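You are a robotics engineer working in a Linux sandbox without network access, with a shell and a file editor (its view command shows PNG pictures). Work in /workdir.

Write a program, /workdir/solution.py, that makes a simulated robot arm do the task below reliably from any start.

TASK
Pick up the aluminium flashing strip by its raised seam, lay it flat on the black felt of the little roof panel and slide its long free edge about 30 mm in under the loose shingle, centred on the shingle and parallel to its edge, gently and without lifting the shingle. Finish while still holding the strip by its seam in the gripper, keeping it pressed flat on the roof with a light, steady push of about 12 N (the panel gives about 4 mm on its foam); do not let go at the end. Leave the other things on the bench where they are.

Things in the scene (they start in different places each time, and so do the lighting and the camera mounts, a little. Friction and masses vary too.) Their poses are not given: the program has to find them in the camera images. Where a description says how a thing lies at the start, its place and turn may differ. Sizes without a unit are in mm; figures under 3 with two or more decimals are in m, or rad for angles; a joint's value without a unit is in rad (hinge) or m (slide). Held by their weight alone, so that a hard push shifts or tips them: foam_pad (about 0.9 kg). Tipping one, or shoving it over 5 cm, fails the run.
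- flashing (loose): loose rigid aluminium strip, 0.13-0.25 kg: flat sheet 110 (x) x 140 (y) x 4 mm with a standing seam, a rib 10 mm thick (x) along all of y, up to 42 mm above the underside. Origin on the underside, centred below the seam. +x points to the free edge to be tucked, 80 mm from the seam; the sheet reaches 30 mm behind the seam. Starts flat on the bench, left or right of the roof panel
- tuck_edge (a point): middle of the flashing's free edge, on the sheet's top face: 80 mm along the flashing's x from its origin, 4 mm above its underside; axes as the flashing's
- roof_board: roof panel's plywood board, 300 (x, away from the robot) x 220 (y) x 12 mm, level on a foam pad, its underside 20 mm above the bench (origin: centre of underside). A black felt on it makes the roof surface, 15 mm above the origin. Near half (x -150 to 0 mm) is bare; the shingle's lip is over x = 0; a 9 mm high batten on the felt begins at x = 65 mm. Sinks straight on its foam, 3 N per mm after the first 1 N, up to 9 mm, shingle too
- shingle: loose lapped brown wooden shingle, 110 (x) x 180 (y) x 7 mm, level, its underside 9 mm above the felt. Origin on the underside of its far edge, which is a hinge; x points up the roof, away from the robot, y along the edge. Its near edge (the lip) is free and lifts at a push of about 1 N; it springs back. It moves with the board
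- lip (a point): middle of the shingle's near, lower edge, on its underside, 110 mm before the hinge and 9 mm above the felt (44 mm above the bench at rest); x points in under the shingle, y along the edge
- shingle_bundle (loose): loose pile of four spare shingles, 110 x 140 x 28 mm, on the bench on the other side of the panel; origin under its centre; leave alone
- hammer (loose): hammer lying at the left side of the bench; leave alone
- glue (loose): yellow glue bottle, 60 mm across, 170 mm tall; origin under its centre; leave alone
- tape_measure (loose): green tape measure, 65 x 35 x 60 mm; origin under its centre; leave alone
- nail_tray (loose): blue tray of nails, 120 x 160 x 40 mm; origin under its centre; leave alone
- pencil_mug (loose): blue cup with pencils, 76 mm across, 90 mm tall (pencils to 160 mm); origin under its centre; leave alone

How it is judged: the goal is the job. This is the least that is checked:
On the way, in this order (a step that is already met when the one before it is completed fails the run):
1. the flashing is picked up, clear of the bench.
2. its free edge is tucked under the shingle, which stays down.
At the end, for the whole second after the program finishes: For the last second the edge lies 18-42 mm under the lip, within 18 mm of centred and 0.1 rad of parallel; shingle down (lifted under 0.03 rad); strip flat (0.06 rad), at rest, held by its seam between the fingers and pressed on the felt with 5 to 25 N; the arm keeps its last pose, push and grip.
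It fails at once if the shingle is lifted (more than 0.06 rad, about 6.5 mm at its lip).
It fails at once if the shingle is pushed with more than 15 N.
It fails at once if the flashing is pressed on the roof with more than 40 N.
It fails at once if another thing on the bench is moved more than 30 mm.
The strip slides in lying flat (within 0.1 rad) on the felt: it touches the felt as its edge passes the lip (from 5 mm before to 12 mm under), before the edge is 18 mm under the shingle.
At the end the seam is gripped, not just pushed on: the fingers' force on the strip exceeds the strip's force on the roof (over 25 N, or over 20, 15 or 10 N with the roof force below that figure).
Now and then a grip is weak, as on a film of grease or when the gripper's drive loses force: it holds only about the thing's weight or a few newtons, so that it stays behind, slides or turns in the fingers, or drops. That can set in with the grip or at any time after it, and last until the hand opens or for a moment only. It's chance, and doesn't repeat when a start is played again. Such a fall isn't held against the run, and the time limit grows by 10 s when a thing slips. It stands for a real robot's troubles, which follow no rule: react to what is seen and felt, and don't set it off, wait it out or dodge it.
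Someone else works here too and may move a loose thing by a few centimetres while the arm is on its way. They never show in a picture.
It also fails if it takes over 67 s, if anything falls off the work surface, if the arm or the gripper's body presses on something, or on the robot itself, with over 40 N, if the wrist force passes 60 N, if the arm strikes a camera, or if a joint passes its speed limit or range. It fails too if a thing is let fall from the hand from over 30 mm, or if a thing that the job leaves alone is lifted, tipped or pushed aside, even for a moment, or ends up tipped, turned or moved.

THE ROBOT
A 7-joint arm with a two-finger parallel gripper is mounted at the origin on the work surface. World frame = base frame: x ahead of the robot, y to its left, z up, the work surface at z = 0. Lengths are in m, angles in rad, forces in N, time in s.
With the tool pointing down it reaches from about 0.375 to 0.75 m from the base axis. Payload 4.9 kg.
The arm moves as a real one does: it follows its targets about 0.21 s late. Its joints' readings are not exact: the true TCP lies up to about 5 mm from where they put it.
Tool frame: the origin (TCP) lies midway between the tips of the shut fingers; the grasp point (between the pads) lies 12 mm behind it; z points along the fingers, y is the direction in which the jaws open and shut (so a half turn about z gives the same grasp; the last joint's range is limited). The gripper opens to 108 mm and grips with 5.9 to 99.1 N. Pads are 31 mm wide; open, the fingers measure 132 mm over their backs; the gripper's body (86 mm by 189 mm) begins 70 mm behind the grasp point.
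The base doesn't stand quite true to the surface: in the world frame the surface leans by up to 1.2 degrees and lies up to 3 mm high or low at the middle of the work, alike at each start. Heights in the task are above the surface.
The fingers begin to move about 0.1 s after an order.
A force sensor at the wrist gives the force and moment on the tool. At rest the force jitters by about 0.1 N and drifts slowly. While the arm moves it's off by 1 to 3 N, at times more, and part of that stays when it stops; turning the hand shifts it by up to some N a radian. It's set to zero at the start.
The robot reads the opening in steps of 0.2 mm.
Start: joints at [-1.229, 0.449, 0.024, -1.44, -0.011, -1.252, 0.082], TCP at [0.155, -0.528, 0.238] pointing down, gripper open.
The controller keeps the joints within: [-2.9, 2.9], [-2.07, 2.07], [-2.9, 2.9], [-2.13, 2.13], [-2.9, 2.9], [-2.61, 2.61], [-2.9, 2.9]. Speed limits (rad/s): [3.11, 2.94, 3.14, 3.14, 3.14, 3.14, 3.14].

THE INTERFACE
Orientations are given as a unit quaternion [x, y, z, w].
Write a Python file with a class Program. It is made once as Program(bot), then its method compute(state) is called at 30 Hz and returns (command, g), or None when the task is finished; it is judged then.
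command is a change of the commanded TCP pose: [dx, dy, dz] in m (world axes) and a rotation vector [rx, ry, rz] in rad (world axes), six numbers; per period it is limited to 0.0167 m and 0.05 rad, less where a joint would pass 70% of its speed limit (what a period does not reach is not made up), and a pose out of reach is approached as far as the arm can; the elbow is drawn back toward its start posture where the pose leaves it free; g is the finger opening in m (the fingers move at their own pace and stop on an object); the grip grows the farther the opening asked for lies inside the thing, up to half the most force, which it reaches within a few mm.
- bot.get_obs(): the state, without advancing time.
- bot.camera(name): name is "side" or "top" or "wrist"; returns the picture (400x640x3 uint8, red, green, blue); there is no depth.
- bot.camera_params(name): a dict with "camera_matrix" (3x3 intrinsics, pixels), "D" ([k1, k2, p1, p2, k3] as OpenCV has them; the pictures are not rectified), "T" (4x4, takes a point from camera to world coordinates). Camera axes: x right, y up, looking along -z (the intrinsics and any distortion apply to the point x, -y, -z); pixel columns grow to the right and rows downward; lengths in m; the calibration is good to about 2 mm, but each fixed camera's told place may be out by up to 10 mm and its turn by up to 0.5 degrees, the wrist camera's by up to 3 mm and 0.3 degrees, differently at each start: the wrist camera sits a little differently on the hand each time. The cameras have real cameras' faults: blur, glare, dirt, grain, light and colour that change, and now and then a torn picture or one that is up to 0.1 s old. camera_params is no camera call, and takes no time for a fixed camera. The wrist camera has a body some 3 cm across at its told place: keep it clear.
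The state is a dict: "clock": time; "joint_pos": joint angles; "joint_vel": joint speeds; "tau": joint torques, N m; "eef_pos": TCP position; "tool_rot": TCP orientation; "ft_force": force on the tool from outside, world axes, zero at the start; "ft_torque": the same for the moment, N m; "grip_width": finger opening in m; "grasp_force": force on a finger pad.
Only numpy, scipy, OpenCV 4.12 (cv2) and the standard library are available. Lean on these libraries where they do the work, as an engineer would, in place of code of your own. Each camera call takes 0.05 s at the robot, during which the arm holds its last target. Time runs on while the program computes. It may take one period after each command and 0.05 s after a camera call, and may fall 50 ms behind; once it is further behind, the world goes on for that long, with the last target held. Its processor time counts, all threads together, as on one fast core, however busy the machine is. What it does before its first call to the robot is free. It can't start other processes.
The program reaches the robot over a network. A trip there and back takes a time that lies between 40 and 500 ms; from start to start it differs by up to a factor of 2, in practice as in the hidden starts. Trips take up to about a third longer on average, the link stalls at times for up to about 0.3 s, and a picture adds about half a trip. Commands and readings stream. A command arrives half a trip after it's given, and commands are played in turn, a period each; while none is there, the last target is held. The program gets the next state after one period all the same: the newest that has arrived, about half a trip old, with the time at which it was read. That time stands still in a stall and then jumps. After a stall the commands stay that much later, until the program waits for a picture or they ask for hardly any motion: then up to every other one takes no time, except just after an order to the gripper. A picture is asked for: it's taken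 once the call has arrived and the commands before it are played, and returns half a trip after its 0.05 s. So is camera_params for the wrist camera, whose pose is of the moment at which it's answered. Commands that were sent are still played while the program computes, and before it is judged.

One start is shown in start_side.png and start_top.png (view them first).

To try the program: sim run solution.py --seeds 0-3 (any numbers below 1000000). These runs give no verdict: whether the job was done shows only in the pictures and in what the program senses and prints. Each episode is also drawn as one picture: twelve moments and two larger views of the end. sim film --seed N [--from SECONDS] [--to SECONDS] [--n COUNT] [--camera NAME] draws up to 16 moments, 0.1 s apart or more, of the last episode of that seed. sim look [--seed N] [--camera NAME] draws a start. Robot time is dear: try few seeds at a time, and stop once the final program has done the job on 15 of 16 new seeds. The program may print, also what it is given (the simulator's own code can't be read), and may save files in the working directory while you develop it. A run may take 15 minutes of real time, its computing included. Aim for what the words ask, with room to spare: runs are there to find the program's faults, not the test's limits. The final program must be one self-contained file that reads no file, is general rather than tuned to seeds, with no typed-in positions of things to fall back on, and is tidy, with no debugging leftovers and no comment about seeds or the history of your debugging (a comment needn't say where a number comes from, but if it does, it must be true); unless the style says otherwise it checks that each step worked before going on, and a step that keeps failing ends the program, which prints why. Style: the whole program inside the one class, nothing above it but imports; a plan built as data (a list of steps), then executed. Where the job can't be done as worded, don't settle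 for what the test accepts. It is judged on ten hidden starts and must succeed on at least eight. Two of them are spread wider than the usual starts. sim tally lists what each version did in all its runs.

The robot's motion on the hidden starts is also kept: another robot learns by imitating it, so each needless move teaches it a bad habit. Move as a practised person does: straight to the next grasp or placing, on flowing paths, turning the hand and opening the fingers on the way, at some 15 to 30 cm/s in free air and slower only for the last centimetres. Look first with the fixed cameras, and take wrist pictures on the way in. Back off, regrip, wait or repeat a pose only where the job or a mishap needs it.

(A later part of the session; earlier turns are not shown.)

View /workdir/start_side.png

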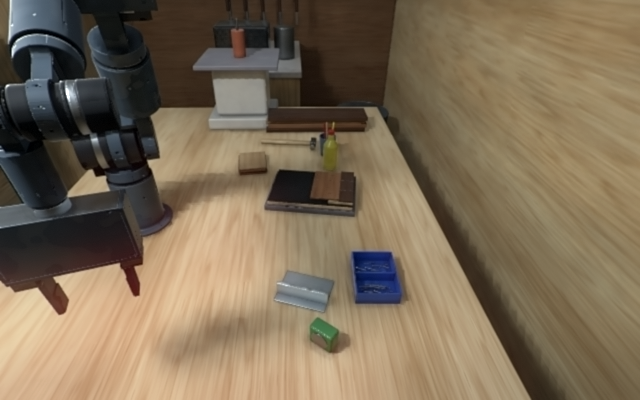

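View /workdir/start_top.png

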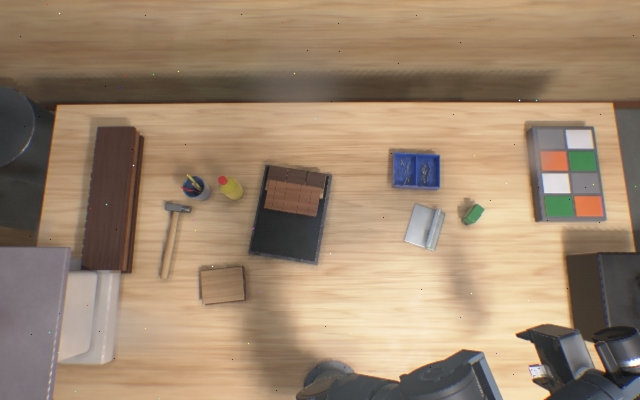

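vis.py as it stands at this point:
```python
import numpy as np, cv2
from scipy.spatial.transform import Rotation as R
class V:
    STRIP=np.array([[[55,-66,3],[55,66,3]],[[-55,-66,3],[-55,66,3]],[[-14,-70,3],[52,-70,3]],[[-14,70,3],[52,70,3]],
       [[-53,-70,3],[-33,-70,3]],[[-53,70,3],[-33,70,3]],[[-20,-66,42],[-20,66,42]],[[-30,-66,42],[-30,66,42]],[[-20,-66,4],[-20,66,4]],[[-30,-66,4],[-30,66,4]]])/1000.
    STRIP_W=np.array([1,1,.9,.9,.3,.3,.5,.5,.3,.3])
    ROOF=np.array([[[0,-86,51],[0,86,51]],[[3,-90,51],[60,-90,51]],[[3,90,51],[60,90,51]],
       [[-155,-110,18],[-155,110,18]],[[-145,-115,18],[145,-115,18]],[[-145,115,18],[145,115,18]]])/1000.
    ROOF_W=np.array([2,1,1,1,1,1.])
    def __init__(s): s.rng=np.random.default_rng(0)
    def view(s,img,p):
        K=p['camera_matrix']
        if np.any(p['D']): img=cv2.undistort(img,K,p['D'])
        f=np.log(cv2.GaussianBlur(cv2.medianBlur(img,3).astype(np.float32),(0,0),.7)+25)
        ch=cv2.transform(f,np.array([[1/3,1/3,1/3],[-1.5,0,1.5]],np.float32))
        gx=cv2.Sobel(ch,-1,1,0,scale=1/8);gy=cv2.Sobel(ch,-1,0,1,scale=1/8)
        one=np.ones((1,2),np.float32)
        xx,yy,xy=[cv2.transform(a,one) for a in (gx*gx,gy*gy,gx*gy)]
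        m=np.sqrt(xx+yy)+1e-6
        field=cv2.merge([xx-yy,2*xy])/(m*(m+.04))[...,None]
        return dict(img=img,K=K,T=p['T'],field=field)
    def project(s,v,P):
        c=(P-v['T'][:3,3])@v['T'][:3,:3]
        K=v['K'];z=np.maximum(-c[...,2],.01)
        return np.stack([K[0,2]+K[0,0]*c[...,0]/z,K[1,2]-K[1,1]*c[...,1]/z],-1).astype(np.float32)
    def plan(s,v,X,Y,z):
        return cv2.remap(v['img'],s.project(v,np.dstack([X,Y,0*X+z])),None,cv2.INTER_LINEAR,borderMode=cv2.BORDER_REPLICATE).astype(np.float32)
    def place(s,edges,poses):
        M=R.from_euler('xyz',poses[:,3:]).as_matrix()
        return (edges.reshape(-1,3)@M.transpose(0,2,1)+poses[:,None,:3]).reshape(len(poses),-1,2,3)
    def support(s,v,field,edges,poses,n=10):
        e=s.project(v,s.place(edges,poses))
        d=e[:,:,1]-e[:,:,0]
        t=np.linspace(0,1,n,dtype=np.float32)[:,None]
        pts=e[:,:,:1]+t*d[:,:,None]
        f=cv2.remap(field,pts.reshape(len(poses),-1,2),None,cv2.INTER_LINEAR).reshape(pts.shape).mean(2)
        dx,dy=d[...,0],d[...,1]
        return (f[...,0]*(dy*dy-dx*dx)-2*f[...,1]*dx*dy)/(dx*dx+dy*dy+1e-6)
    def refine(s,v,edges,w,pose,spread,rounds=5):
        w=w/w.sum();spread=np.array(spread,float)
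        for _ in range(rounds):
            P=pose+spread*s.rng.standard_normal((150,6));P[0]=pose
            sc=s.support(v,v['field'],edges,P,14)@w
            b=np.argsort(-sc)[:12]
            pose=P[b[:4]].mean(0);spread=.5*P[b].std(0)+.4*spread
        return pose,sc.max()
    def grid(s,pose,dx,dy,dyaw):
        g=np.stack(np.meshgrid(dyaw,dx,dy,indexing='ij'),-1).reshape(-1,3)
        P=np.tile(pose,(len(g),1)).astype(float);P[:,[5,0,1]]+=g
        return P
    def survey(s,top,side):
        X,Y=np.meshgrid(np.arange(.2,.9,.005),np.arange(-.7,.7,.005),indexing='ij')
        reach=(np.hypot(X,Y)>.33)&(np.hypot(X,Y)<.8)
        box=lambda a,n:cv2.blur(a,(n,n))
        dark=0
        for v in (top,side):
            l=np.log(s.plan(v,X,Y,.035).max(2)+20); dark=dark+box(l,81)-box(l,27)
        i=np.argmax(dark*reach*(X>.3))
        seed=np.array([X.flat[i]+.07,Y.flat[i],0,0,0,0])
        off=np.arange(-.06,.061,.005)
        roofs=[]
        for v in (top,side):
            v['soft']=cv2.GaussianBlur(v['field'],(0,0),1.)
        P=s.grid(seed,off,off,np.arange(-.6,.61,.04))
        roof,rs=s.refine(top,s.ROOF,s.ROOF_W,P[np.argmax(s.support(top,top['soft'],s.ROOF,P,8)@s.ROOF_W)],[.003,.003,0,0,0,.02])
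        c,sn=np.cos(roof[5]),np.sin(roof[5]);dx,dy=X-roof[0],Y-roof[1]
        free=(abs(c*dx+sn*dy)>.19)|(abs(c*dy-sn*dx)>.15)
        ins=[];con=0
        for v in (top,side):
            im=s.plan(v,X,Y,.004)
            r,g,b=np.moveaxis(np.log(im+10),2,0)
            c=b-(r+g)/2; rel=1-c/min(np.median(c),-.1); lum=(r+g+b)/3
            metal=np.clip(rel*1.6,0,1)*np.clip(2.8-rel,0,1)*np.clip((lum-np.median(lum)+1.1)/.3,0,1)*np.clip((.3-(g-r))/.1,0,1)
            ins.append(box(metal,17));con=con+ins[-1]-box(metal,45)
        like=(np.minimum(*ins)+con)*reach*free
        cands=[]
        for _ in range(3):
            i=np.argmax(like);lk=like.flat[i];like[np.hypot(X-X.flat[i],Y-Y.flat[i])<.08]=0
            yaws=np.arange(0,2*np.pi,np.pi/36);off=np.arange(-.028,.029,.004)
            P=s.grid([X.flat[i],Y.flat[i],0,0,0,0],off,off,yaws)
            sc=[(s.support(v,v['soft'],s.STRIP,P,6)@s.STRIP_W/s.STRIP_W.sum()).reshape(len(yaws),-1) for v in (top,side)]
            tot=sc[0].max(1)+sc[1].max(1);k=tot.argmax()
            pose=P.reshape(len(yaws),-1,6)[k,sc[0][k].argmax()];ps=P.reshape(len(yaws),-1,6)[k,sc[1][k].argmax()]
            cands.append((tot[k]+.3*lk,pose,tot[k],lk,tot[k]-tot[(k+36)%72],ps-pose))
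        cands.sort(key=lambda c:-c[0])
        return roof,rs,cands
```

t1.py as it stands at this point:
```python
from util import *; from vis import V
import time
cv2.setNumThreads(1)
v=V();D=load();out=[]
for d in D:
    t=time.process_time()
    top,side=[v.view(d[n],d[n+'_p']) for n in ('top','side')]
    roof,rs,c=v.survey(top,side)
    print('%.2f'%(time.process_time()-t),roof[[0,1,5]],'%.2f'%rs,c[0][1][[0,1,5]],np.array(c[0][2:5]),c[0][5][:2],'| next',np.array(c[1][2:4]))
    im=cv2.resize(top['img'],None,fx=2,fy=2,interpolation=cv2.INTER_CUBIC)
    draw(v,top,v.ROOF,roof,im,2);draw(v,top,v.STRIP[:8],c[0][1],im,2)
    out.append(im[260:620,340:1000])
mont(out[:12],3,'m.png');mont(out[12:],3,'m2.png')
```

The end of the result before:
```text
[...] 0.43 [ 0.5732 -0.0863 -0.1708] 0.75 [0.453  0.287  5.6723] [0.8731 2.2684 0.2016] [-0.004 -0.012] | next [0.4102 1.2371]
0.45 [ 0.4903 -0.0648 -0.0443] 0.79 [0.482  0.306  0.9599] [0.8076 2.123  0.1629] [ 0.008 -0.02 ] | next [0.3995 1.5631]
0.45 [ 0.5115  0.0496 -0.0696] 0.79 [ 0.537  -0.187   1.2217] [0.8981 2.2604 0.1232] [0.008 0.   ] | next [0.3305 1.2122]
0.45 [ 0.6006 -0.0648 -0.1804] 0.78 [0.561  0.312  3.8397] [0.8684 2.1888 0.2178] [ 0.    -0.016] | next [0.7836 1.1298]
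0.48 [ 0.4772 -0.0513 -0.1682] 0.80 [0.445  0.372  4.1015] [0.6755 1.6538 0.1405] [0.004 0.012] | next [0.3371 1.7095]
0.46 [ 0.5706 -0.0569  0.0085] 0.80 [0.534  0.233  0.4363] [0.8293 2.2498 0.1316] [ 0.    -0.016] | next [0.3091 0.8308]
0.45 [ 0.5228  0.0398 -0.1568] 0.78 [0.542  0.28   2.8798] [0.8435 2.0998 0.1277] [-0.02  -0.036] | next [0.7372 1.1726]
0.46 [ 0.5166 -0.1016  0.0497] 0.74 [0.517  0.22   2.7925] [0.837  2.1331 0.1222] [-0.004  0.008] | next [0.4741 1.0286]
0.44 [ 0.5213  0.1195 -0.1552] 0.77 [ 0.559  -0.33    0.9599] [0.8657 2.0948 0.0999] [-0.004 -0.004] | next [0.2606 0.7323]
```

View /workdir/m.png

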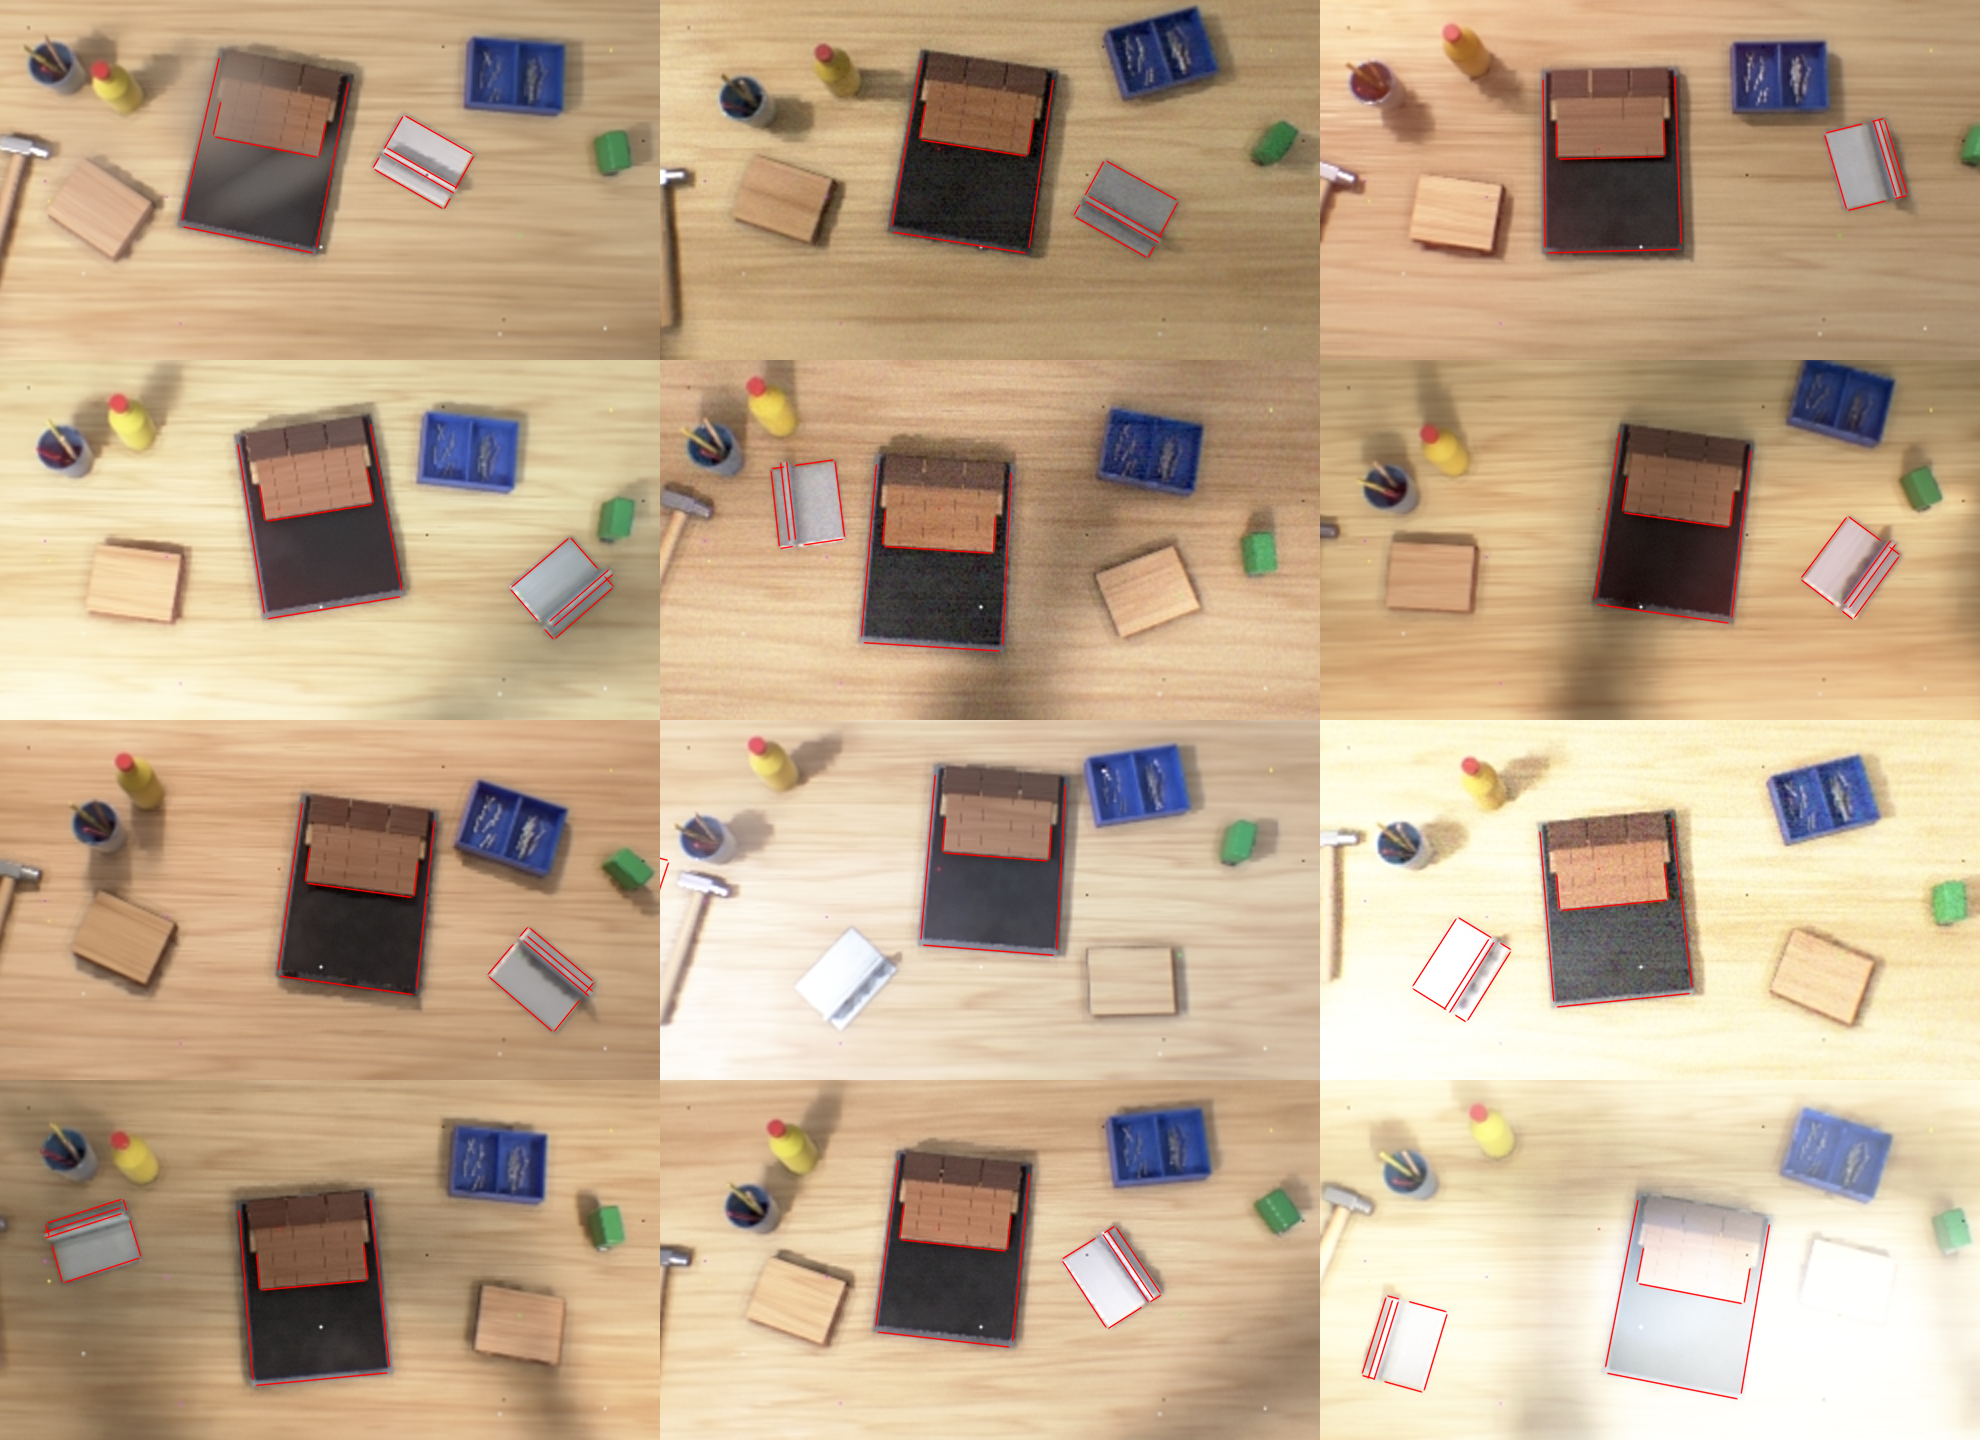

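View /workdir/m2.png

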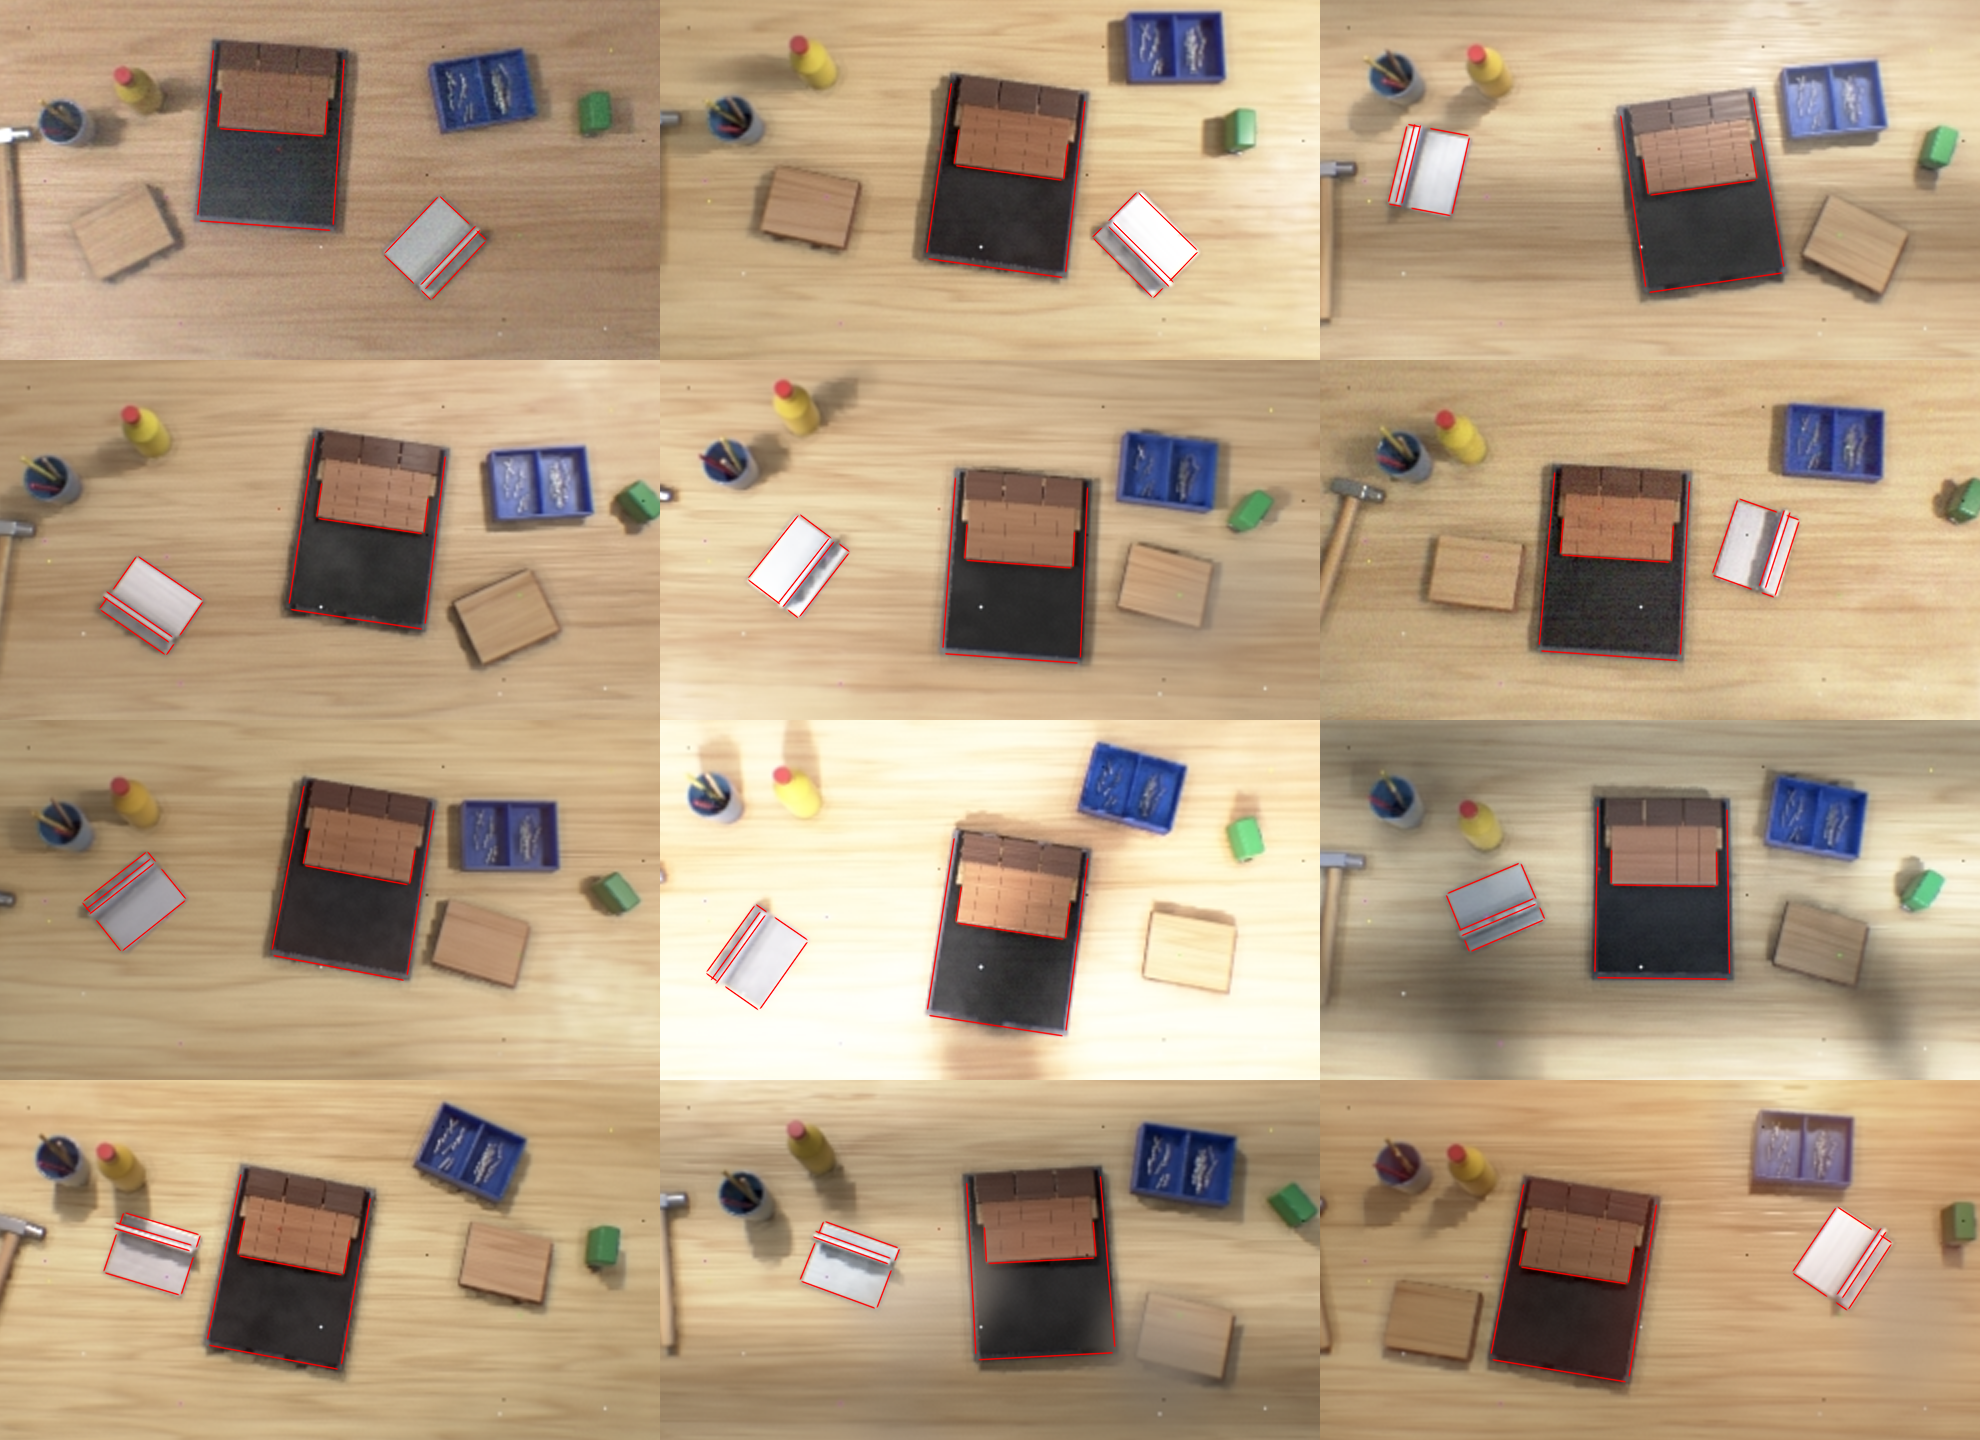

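```bash
cd /workdir; python3 - <<'E'
s=open('vis.py').read()
s=s.replace("            ins.append(box(metal,17))","            metal*=1-.6*np.clip((im.min(2)-238)/12,0,1)\n            ins.append(box(metal,17))")
s=s.replace("like=(np.minimum(*ins)+con)","like=(np.minimum(*ins)+1.5*con)")
s=s.replace("        return roof,rs,cands","""        def tint(v,z):
            r,g,b=np.moveaxis(np.log(s.plan(v,X,Y,z)+10),2,0); return r,g,b
        def yellow(v,z):
            r,g,b=tint(v,z); c=np.minimum(r,g+.15)-b; return np.clip(c-np.median(c),0,.5)
        def blue(v,z):
            r,g,b=tint(v,z); c=b-r; return np.clip(c-np.median(c),0,.7)
        a=sum(w*box(yellow(v,z),9) for v,z,w in ((top,.07,2),(side,.03,.5),(side,.09,.5)))
        i=np.argmax(a*free); glue=np.array([X.flat[i],Y.flat[i]])
        b=blue(top,.07);a=box(b,13)-1.3*box(b,29)
        b=blue(side,.05);a+=.5*(box(b,11)-box(b,29))
        i=np.argmax(a*free*(np.hypot(X-cands[0][1][0],Y-cands[0][1][1])>.09)); mug=np.array([X.flat[i],Y.flat[i]])
        s.tall=[glue,mug]
        return roof,rs,cands""")
open('vis.py','w').write(s)
s=open('t1.py').read()
s=s.replace("    out.append(im[260:620,340:1000])","""    a=np.linspace(0,6.3,17);C=np.c_[np.cos(a),np.sin(a),0*a];C=np.stack([C[:-1],C[1:]],1)
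    p=c[0][1];Rm=R.from_euler('z',p[5]).as_matrix()[:2,:2];cl=[]
    for o,r,h in zip(v.tall,(.03,.038),(.1,.09)):
        draw(v,top,C*r,np.r_[o,h,0,0,0],im,2)
        q=(o-p[:2])@Rm+[.025,0];cl.append(np.linalg.norm(np.maximum(abs(q)-[.095,.043],0))-r)
    print('     clear',np.array(cl))
    out.append(im[260:620,340:1000])""")
open('t1.py','w').write(s)
E
OMP_NUM_THREADS=1 python3 t1.py
```

View /workdir/m.png

View /workdir/m2.png

```text
0.41 [ 0.5941  0.0848 -0.1881] 0.63 [ 0.582  -0.184   5.7596] [0.9099 2.6731 0.2466] [-0.008 -0.004] | next [0.3646 1.0461]
     clear [0.4261 0.2028]
0.39 [ 0.5881  0.0323 -0.1552] 0.79 [ 0.494  -0.226   5.7596] [0.9022 2.2868 0.2742] [0.004 0.008] | next [0.3907 1.6287]
     clear [0.4584 0.5619]
0.40 [0.5547 0.0345 0.0418] 0.77 [ 0.557  -0.409   1.8326] [0.9208 2.9373 0.1867] [0.008 0.012] | next [0.8149 1.0698]
     clear [0.5995 0.0205]
0.40 [ 0.583  -0.0074  0.1792] 0.78 [ 0.471  -0.421   0.6981] [0.9128 2.9421 0.1949] [ 0.008 -0.02 ] | next [0.4227 1.2855]
     clear [0.6493 0.1578]
0.41 [ 0.5344  0.0526 -0.0402] 0.80 [0.616  0.277  4.8869] [0.8718 2.7601 0.1352] [0.004 0.016] | next [0.3769 1.486 ]
     clear [0.0829 0.0173]
0.43 [ 0.5824 -0.0732 -0.1689] 0.79 [ 0.5    -0.372   0.8727] [0.8598 2.8646 0.1591] [ 0.004 -0.016] | next [0.4297 1.6749]
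     clear [0.5978 0.6654]
0.41 [ 0.5603 -0.0525 -0.1056] 0.79 [ 0.428  -0.362   2.4435] [0.8358 2.7419 0.1539] [-0.008  0.004] | next [0.4027 1.7942]
     clear [0.6506 0.0669]
0.42 [ 0.6039 -0.0423 -0.0859] 0.77 [0.406  0.213  0.7854] [0.4875 1.1793 0.1173] [-0.012  0.   ] | next [0.3691 1.4759]
     clear [0.2611 0.4401]
0.43 [0.5488 0.0521 0.1153] 0.75 [0.442  0.308  1.0472] [0.5839 1.4611 0.1413] [-0.004  0.   ] | next [0.3752 1.9314]
     clear [0.2055 0.4835]
0.44 [0.4942 0.0033 0.113 ] 0.80 [0.569  0.386  3.4907] [0.8919 2.8326 0.3243] [-0.004 -0.02 ] | next [0.3302 1.5688]
     clear [0.0479 0.7932]
0.43 [ 0.564   0.0679 -0.1432] 0.81 [ 0.509  -0.198   2.0944] [0.8155 2.69   0.1476] [0.    0.008] | next [0.3771 1.6109]
     clear [0.4756 0.108 ]
0.42 [ 0.4523 -0.0695 -0.1923] 0.46 [0.371  0.414  4.4506] [0.6204 1.5982 0.1336] [0.008 0.004] | next [0.3834 1.6675]
     clear [0.3136 0.6604]
0.44 [ 0.6175  0.0931 -0.0894] 0.75 [ 0.413  -0.181   0.7854] [0.7983 2.1266 0.2414] [-0.004 -0.008] | next [0.4292 1.9502]
     clear [0.4544 0.5382]
0.42 [ 0.5376 -0.0343 -0.1267] 0.79 [ 0.423  -0.266   5.4978] [0.9302 1.9559 0.2478] [-0.004 -0.008] | next [0.585 1.146]
     clear [0.5236 0.5837]
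0.44 [ 0.5418 -0.0819  0.1523] 0.73 [0.574  0.379  4.5379] [0.8979 2.5399 0.2326] [-0.004 -0.012] | next [0.7088 1.6578]
     clear [0.0965 0.049 ]
0.44 [ 0.5732 -0.0863 -0.1708] 0.75 [0.453  0.287  5.6723] [0.8731 2.9053 0.2016] [-0.004 -0.012] | next [0.4102 1.6211]
     clear [0.17   0.1704]
0.43 [ 0.4903 -0.0648 -0.0443] 0.79 [0.481  0.305  0.9599] [0.8043 2.3984 0.161 ] [ 0.008 -0.02 ] | next [0.3995 2.0144]
     clear [0.16   0.0793]
0.44 [ 0.5115  0.0496 -0.0696] 0.79 [ 0.537  -0.187   1.2217] [0.8981 2.8785 0.1232] [0.008 0.   ] | next [0.7802 1.1253]
     clear [0.4185 0.4915]
0.42 [ 0.6006 -0.0648 -0.1804] 0.78 [0.561  0.311  3.8397] [0.8719 2.7867 0.2201] [ 0.    -0.012] | next [0.7836 1.4892]
     clear [ 0.0344 -0.0006]
0.40 [ 0.4772 -0.0513 -0.1682] 0.80 [0.445  0.369  4.1015] [0.6747 2.0935 0.1438] [0.004 0.012] | next [0.3363 1.7874]
     clear [0.1964 0.5605]
0.43 [ 0.5706 -0.0569  0.0085] 0.80 [0.534  0.233  0.4363] [0.8293 2.8803 0.1316] [ 0.    -0.016] | next [0.3536 1.0095]
     clear [0.028  0.1248]
0.43 [ 0.5228  0.0398 -0.1568] 0.78 [0.542  0.28   2.8798] [0.8435 2.6507 0.1277] [-0.02  -0.036] | next [0.7372 1.5284]
     clear [0.0001 0.6692]
0.43 [ 0.5166 -0.1016  0.0497] 0.74 [0.517  0.22   2.7925] [0.837  2.6991 0.1222] [-0.004  0.008] | next [0.4741 1.3414]
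     clear [0.0522 0.1157]
0.43 [ 0.5213  0.1195 -0.1552] 0.77 [ 0.56   -0.33    0.9599] [0.866  2.6431 0.1095] [-0.008 -0.004] | next [0.7242 0.8927]
     clear [0.5175 0.0659]
```

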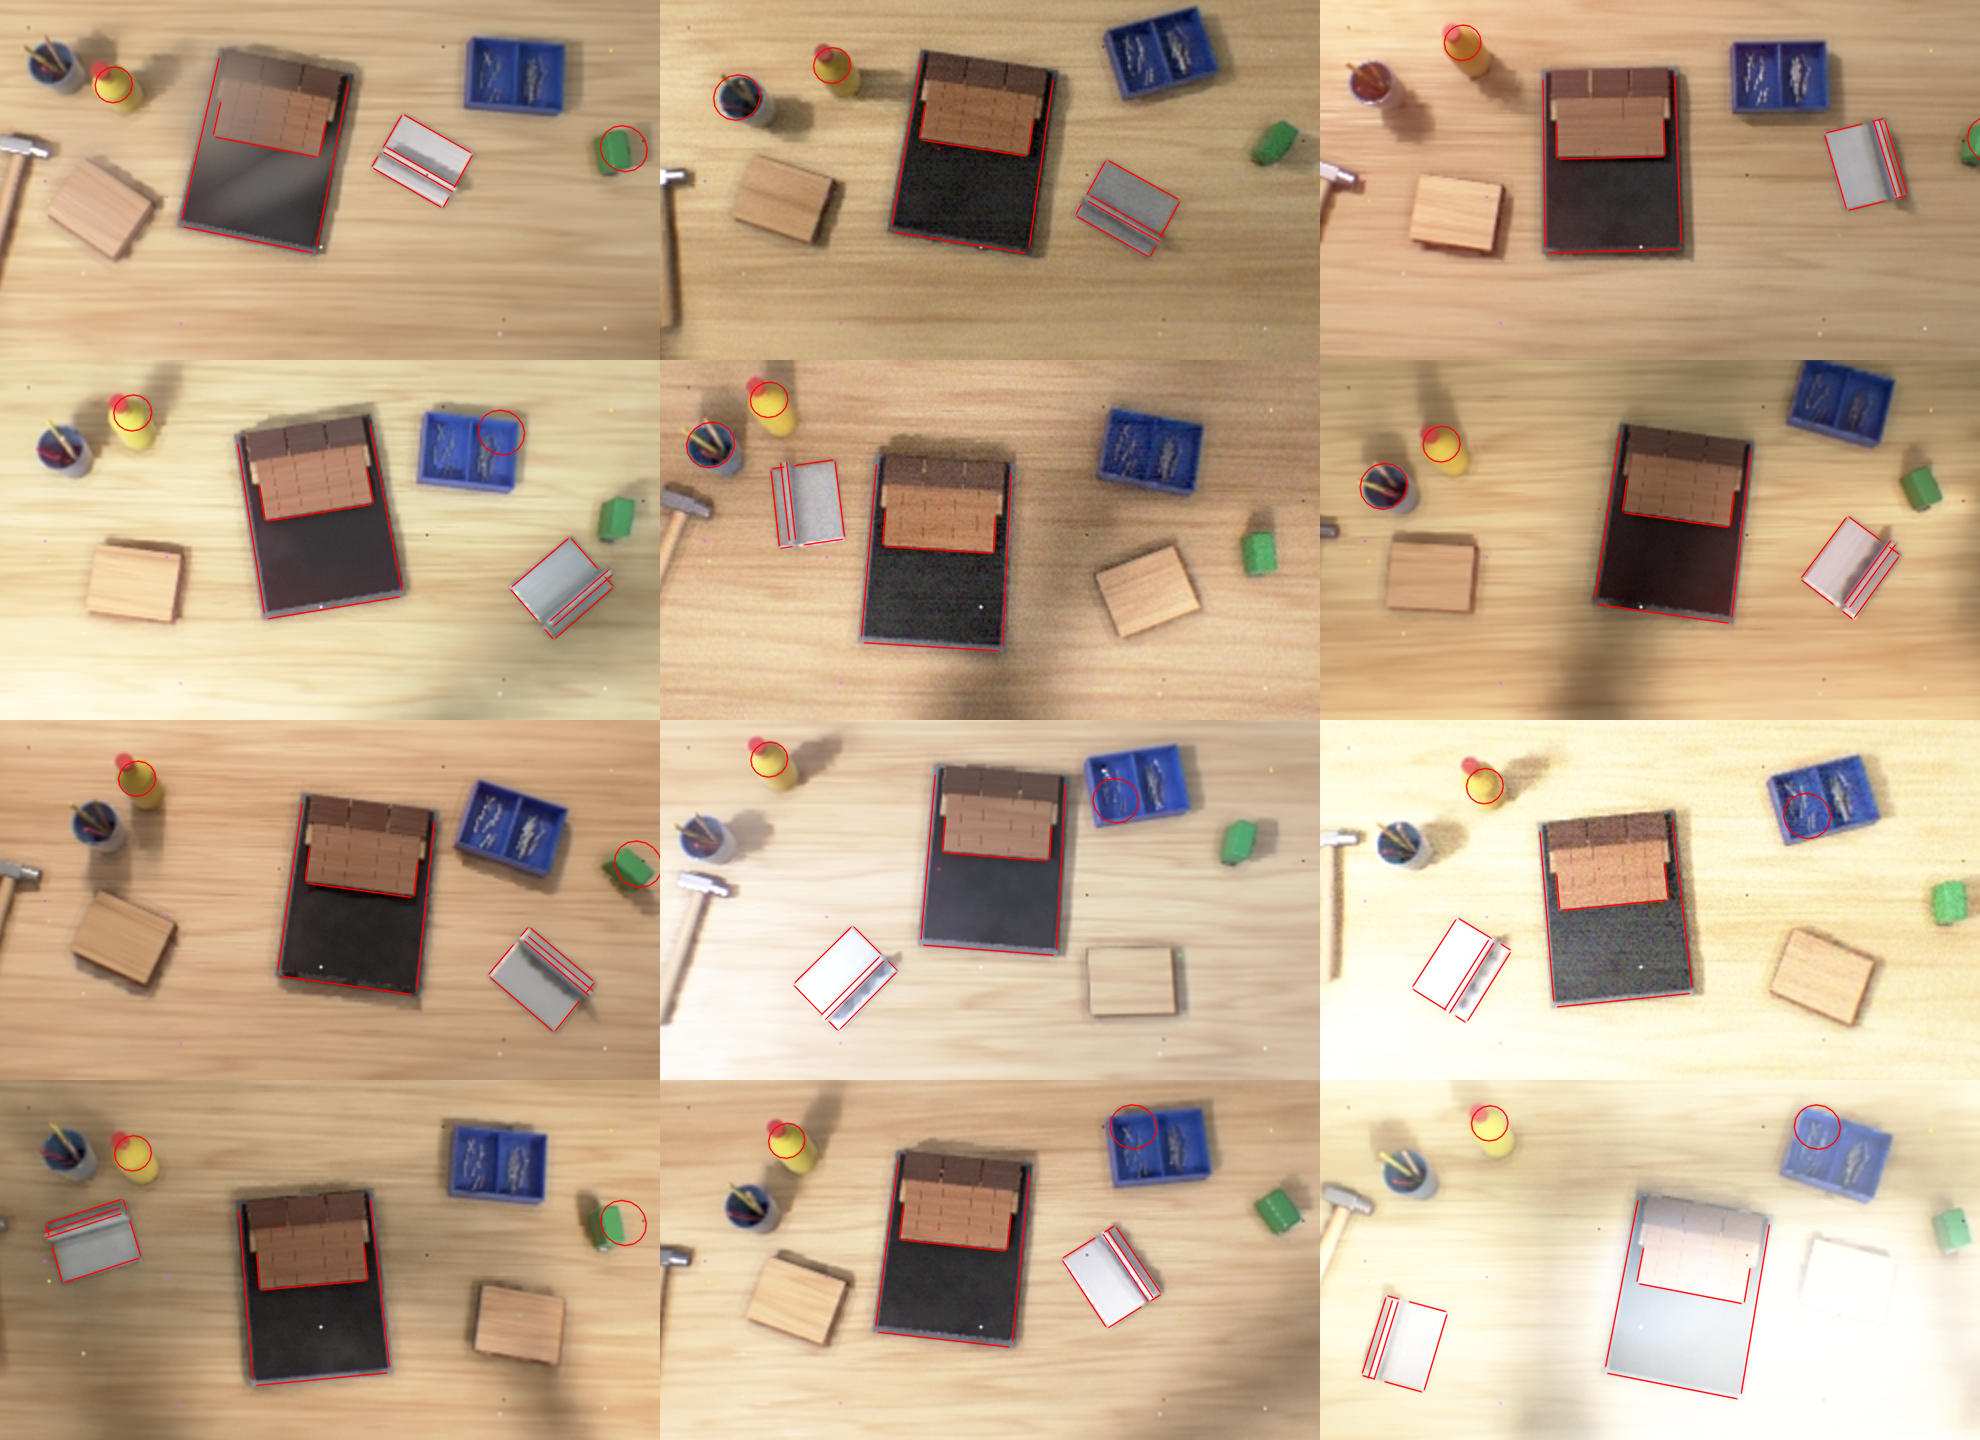

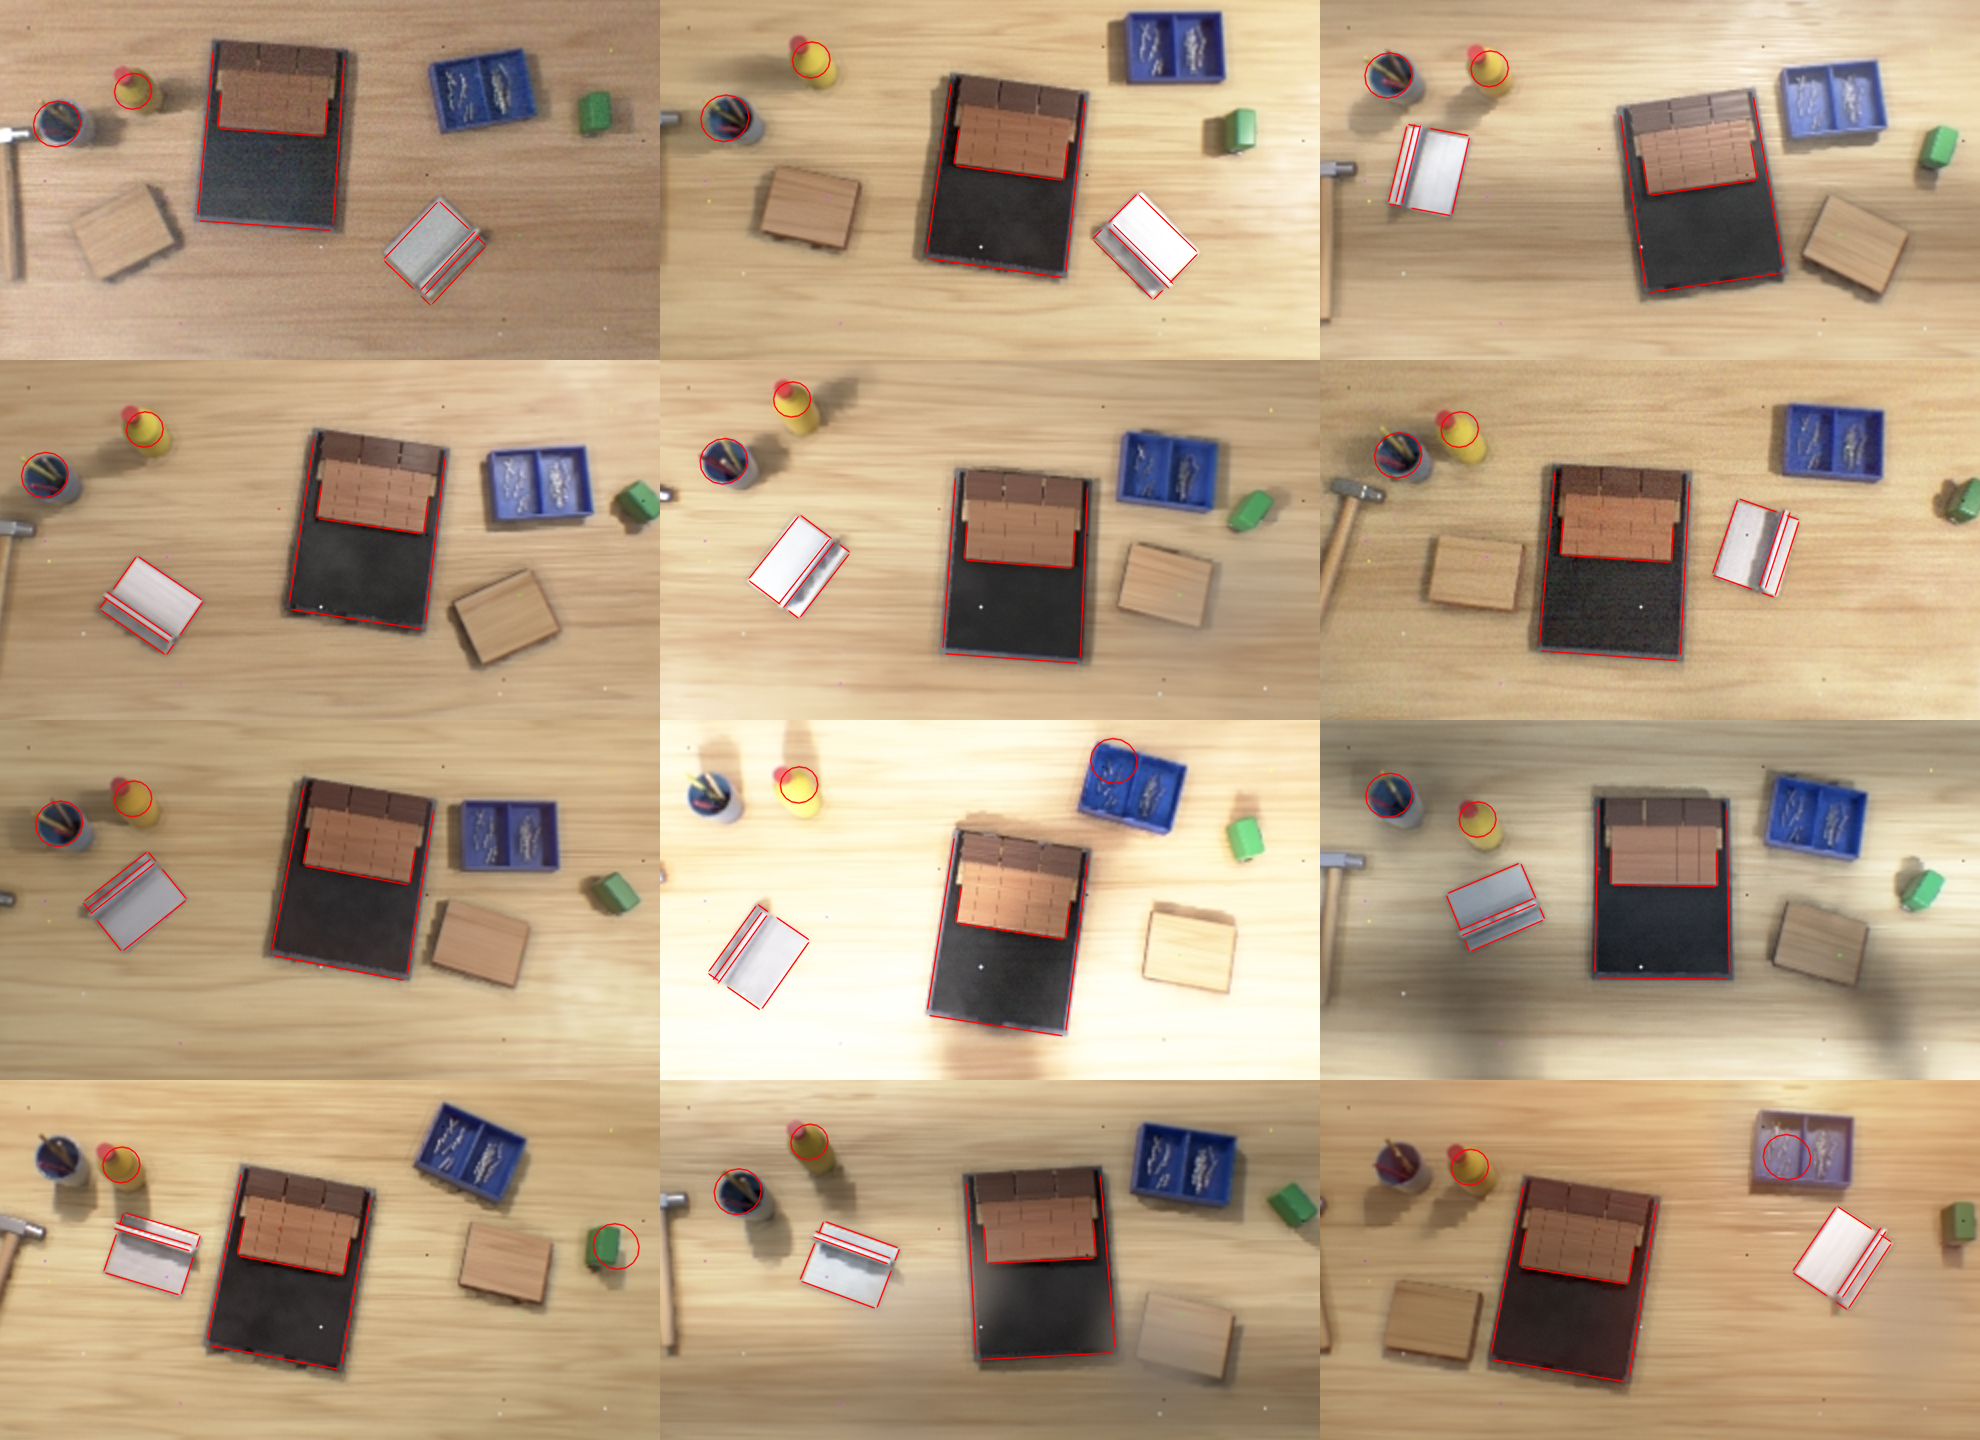

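```bash
cd /workdir; mkdir -p log; cat vis.py > explore.py; cat >> explore.py <<'E'
import pickle,time
class Program(V):
    def __init__(s,bot):
        V.__init__(s); s.bot=bot; s.gen=s.run(); s.log=dict(tr=[],pics=[]); s.g=.108; s.tag=''
    def compute(s,st):
        s.st=st
        c=next(s.gen,None)
        if c is None:
            pickle.dump(s.log,open(f'/workdir/log/e{time.time():.3f}.pkl','wb')); return None
        s.log['tr'].append((s.tag,st,s.p.copy(),s.r.as_quat()))
        return c,s.g
    def to(s,p,r):
        c=np.r_[p-s.p,(r*s.r.inv()).as_rotvec()]; s.p=np.array(p);s.r=r; return c
    def move(s,p,r,T):
        p0,r0=s.p,s.r;rv=(r*r0.inv()).as_rotvec();n=int(T*30)
        for i in range(1,n+1):
            u=i/n;u=u*u*(3-2*u); yield s.to(p0+u*(p-p0),R.from_rotvec(u*rv)*r0)
    def wait(s,T):
        for i in range(int(T*30)): yield np.zeros(6)
    def pic(s,name):
        a=s.bot.get_obs();im=s.bot.camera('wrist');b=s.bot.get_obs();p=s.bot.camera_params('wrist')
        s.log['pics'].append((name,im,p,a,b))
    def run(s):
        b=s.bot;s.p=np.array(s.st['eef_pos']);s.r=R.from_quat(s.st['tool_rot'])
        top,side=[s.view(b.camera(n),b.camera_params(n)) for n in ('top','side')]
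        roof,rs,c=s.survey(top,side);f=c[0][1];s.log['roof']=roof;s.log['strip']=f
        seam=f[:3]-.025*np.array([np.cos(f[5]),np.sin(f[5]),0])
        az=np.arctan2(seam[1],seam[0]);yaw=az+(f[5]+np.pi/2-az+np.pi/2)%np.pi-np.pi/2
        down=lambda y:R.from_euler('xz',[np.pi,y])
        s.g=.07
        yield from s.move(seam+[0,0,.11],down(yaw),2.5);s.pic('fly')
        yield from s.wait(.4);s.pic('hover')
        yield from s.move(seam+[0,0,.06],down(yaw),.7);yield from s.wait(.3);s.pic('low')
        yield from s.move(seam+[0,0,.02],down(yaw),1);yield from s.wait(.3);s.pic('open')
        s.tag='close';s.g=0;yield from s.wait(1.5);s.pic('shut')
        s.tag='lift';yield from s.move(seam+[0,0,.10],down(yaw),1);yield from s.wait(.5)
        rel=(yaw-f[5]+np.pi)%(2*np.pi)-np.pi; y2=roof[5]+rel
        ex=np.array([np.cos(roof[5]),np.sin(roof[5]),0]);land=roof[:3]-.11*ex
        s.tag='carry';yield from s.move(land+[0,0,.09],down(y2),3.2);yield from s.wait(.5);s.pic('roof')
        s.tag='lower';yield from s.move(land+[0,0,.066],down(y2),.6);yield from s.wait(.5);f0=s.st['ft_force'][2]
        s.tag='touch'
        while s.st['ft_force'][2]-f0<4 and s.p[2]>.04: yield s.to(s.p-[0,0,.005/30],s.r)
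        s.tag='hold';yield from s.wait(.7);s.pic('landed')
        r0=s.r
        for ax,name in ((ex,'roll'),(np.cross([0,0,1],ex),'pitch')):
            s.tag=name
            for a,T in ((.03,1),(-.03,2),(0,1)): yield from s.move(s.p,R.from_rotvec(a*ax)*r0,T)
        s.tag='slide';yield from s.move(s.p+.055*ex,s.r,2);s.tag='end';yield from s.wait(1);s.pic('end')
E
sim run explore.py --seeds 0-1
```

```text
seed 0: ran (32.68 s, 0.56 s of it while the program computed)
  peaks (forces smoothed over 0.04 s; joint_speed as a share of its limit): {'wrist_N': 11.52, 'joint_speed': 0.19}
seed 1: ran (34.66 s, 0.55 s of it while the program computed)
  peaks (forces smoothed over 0.04 s; joint_speed as a share of its limit): {'wrist_N': 12.07, 'joint_speed': 0.18}
seed 0 drawn, picture: /workdir/pics/film_26_0.png
seed 1 drawn, picture: /workdir/pics/film_26_1.png
2 run
```

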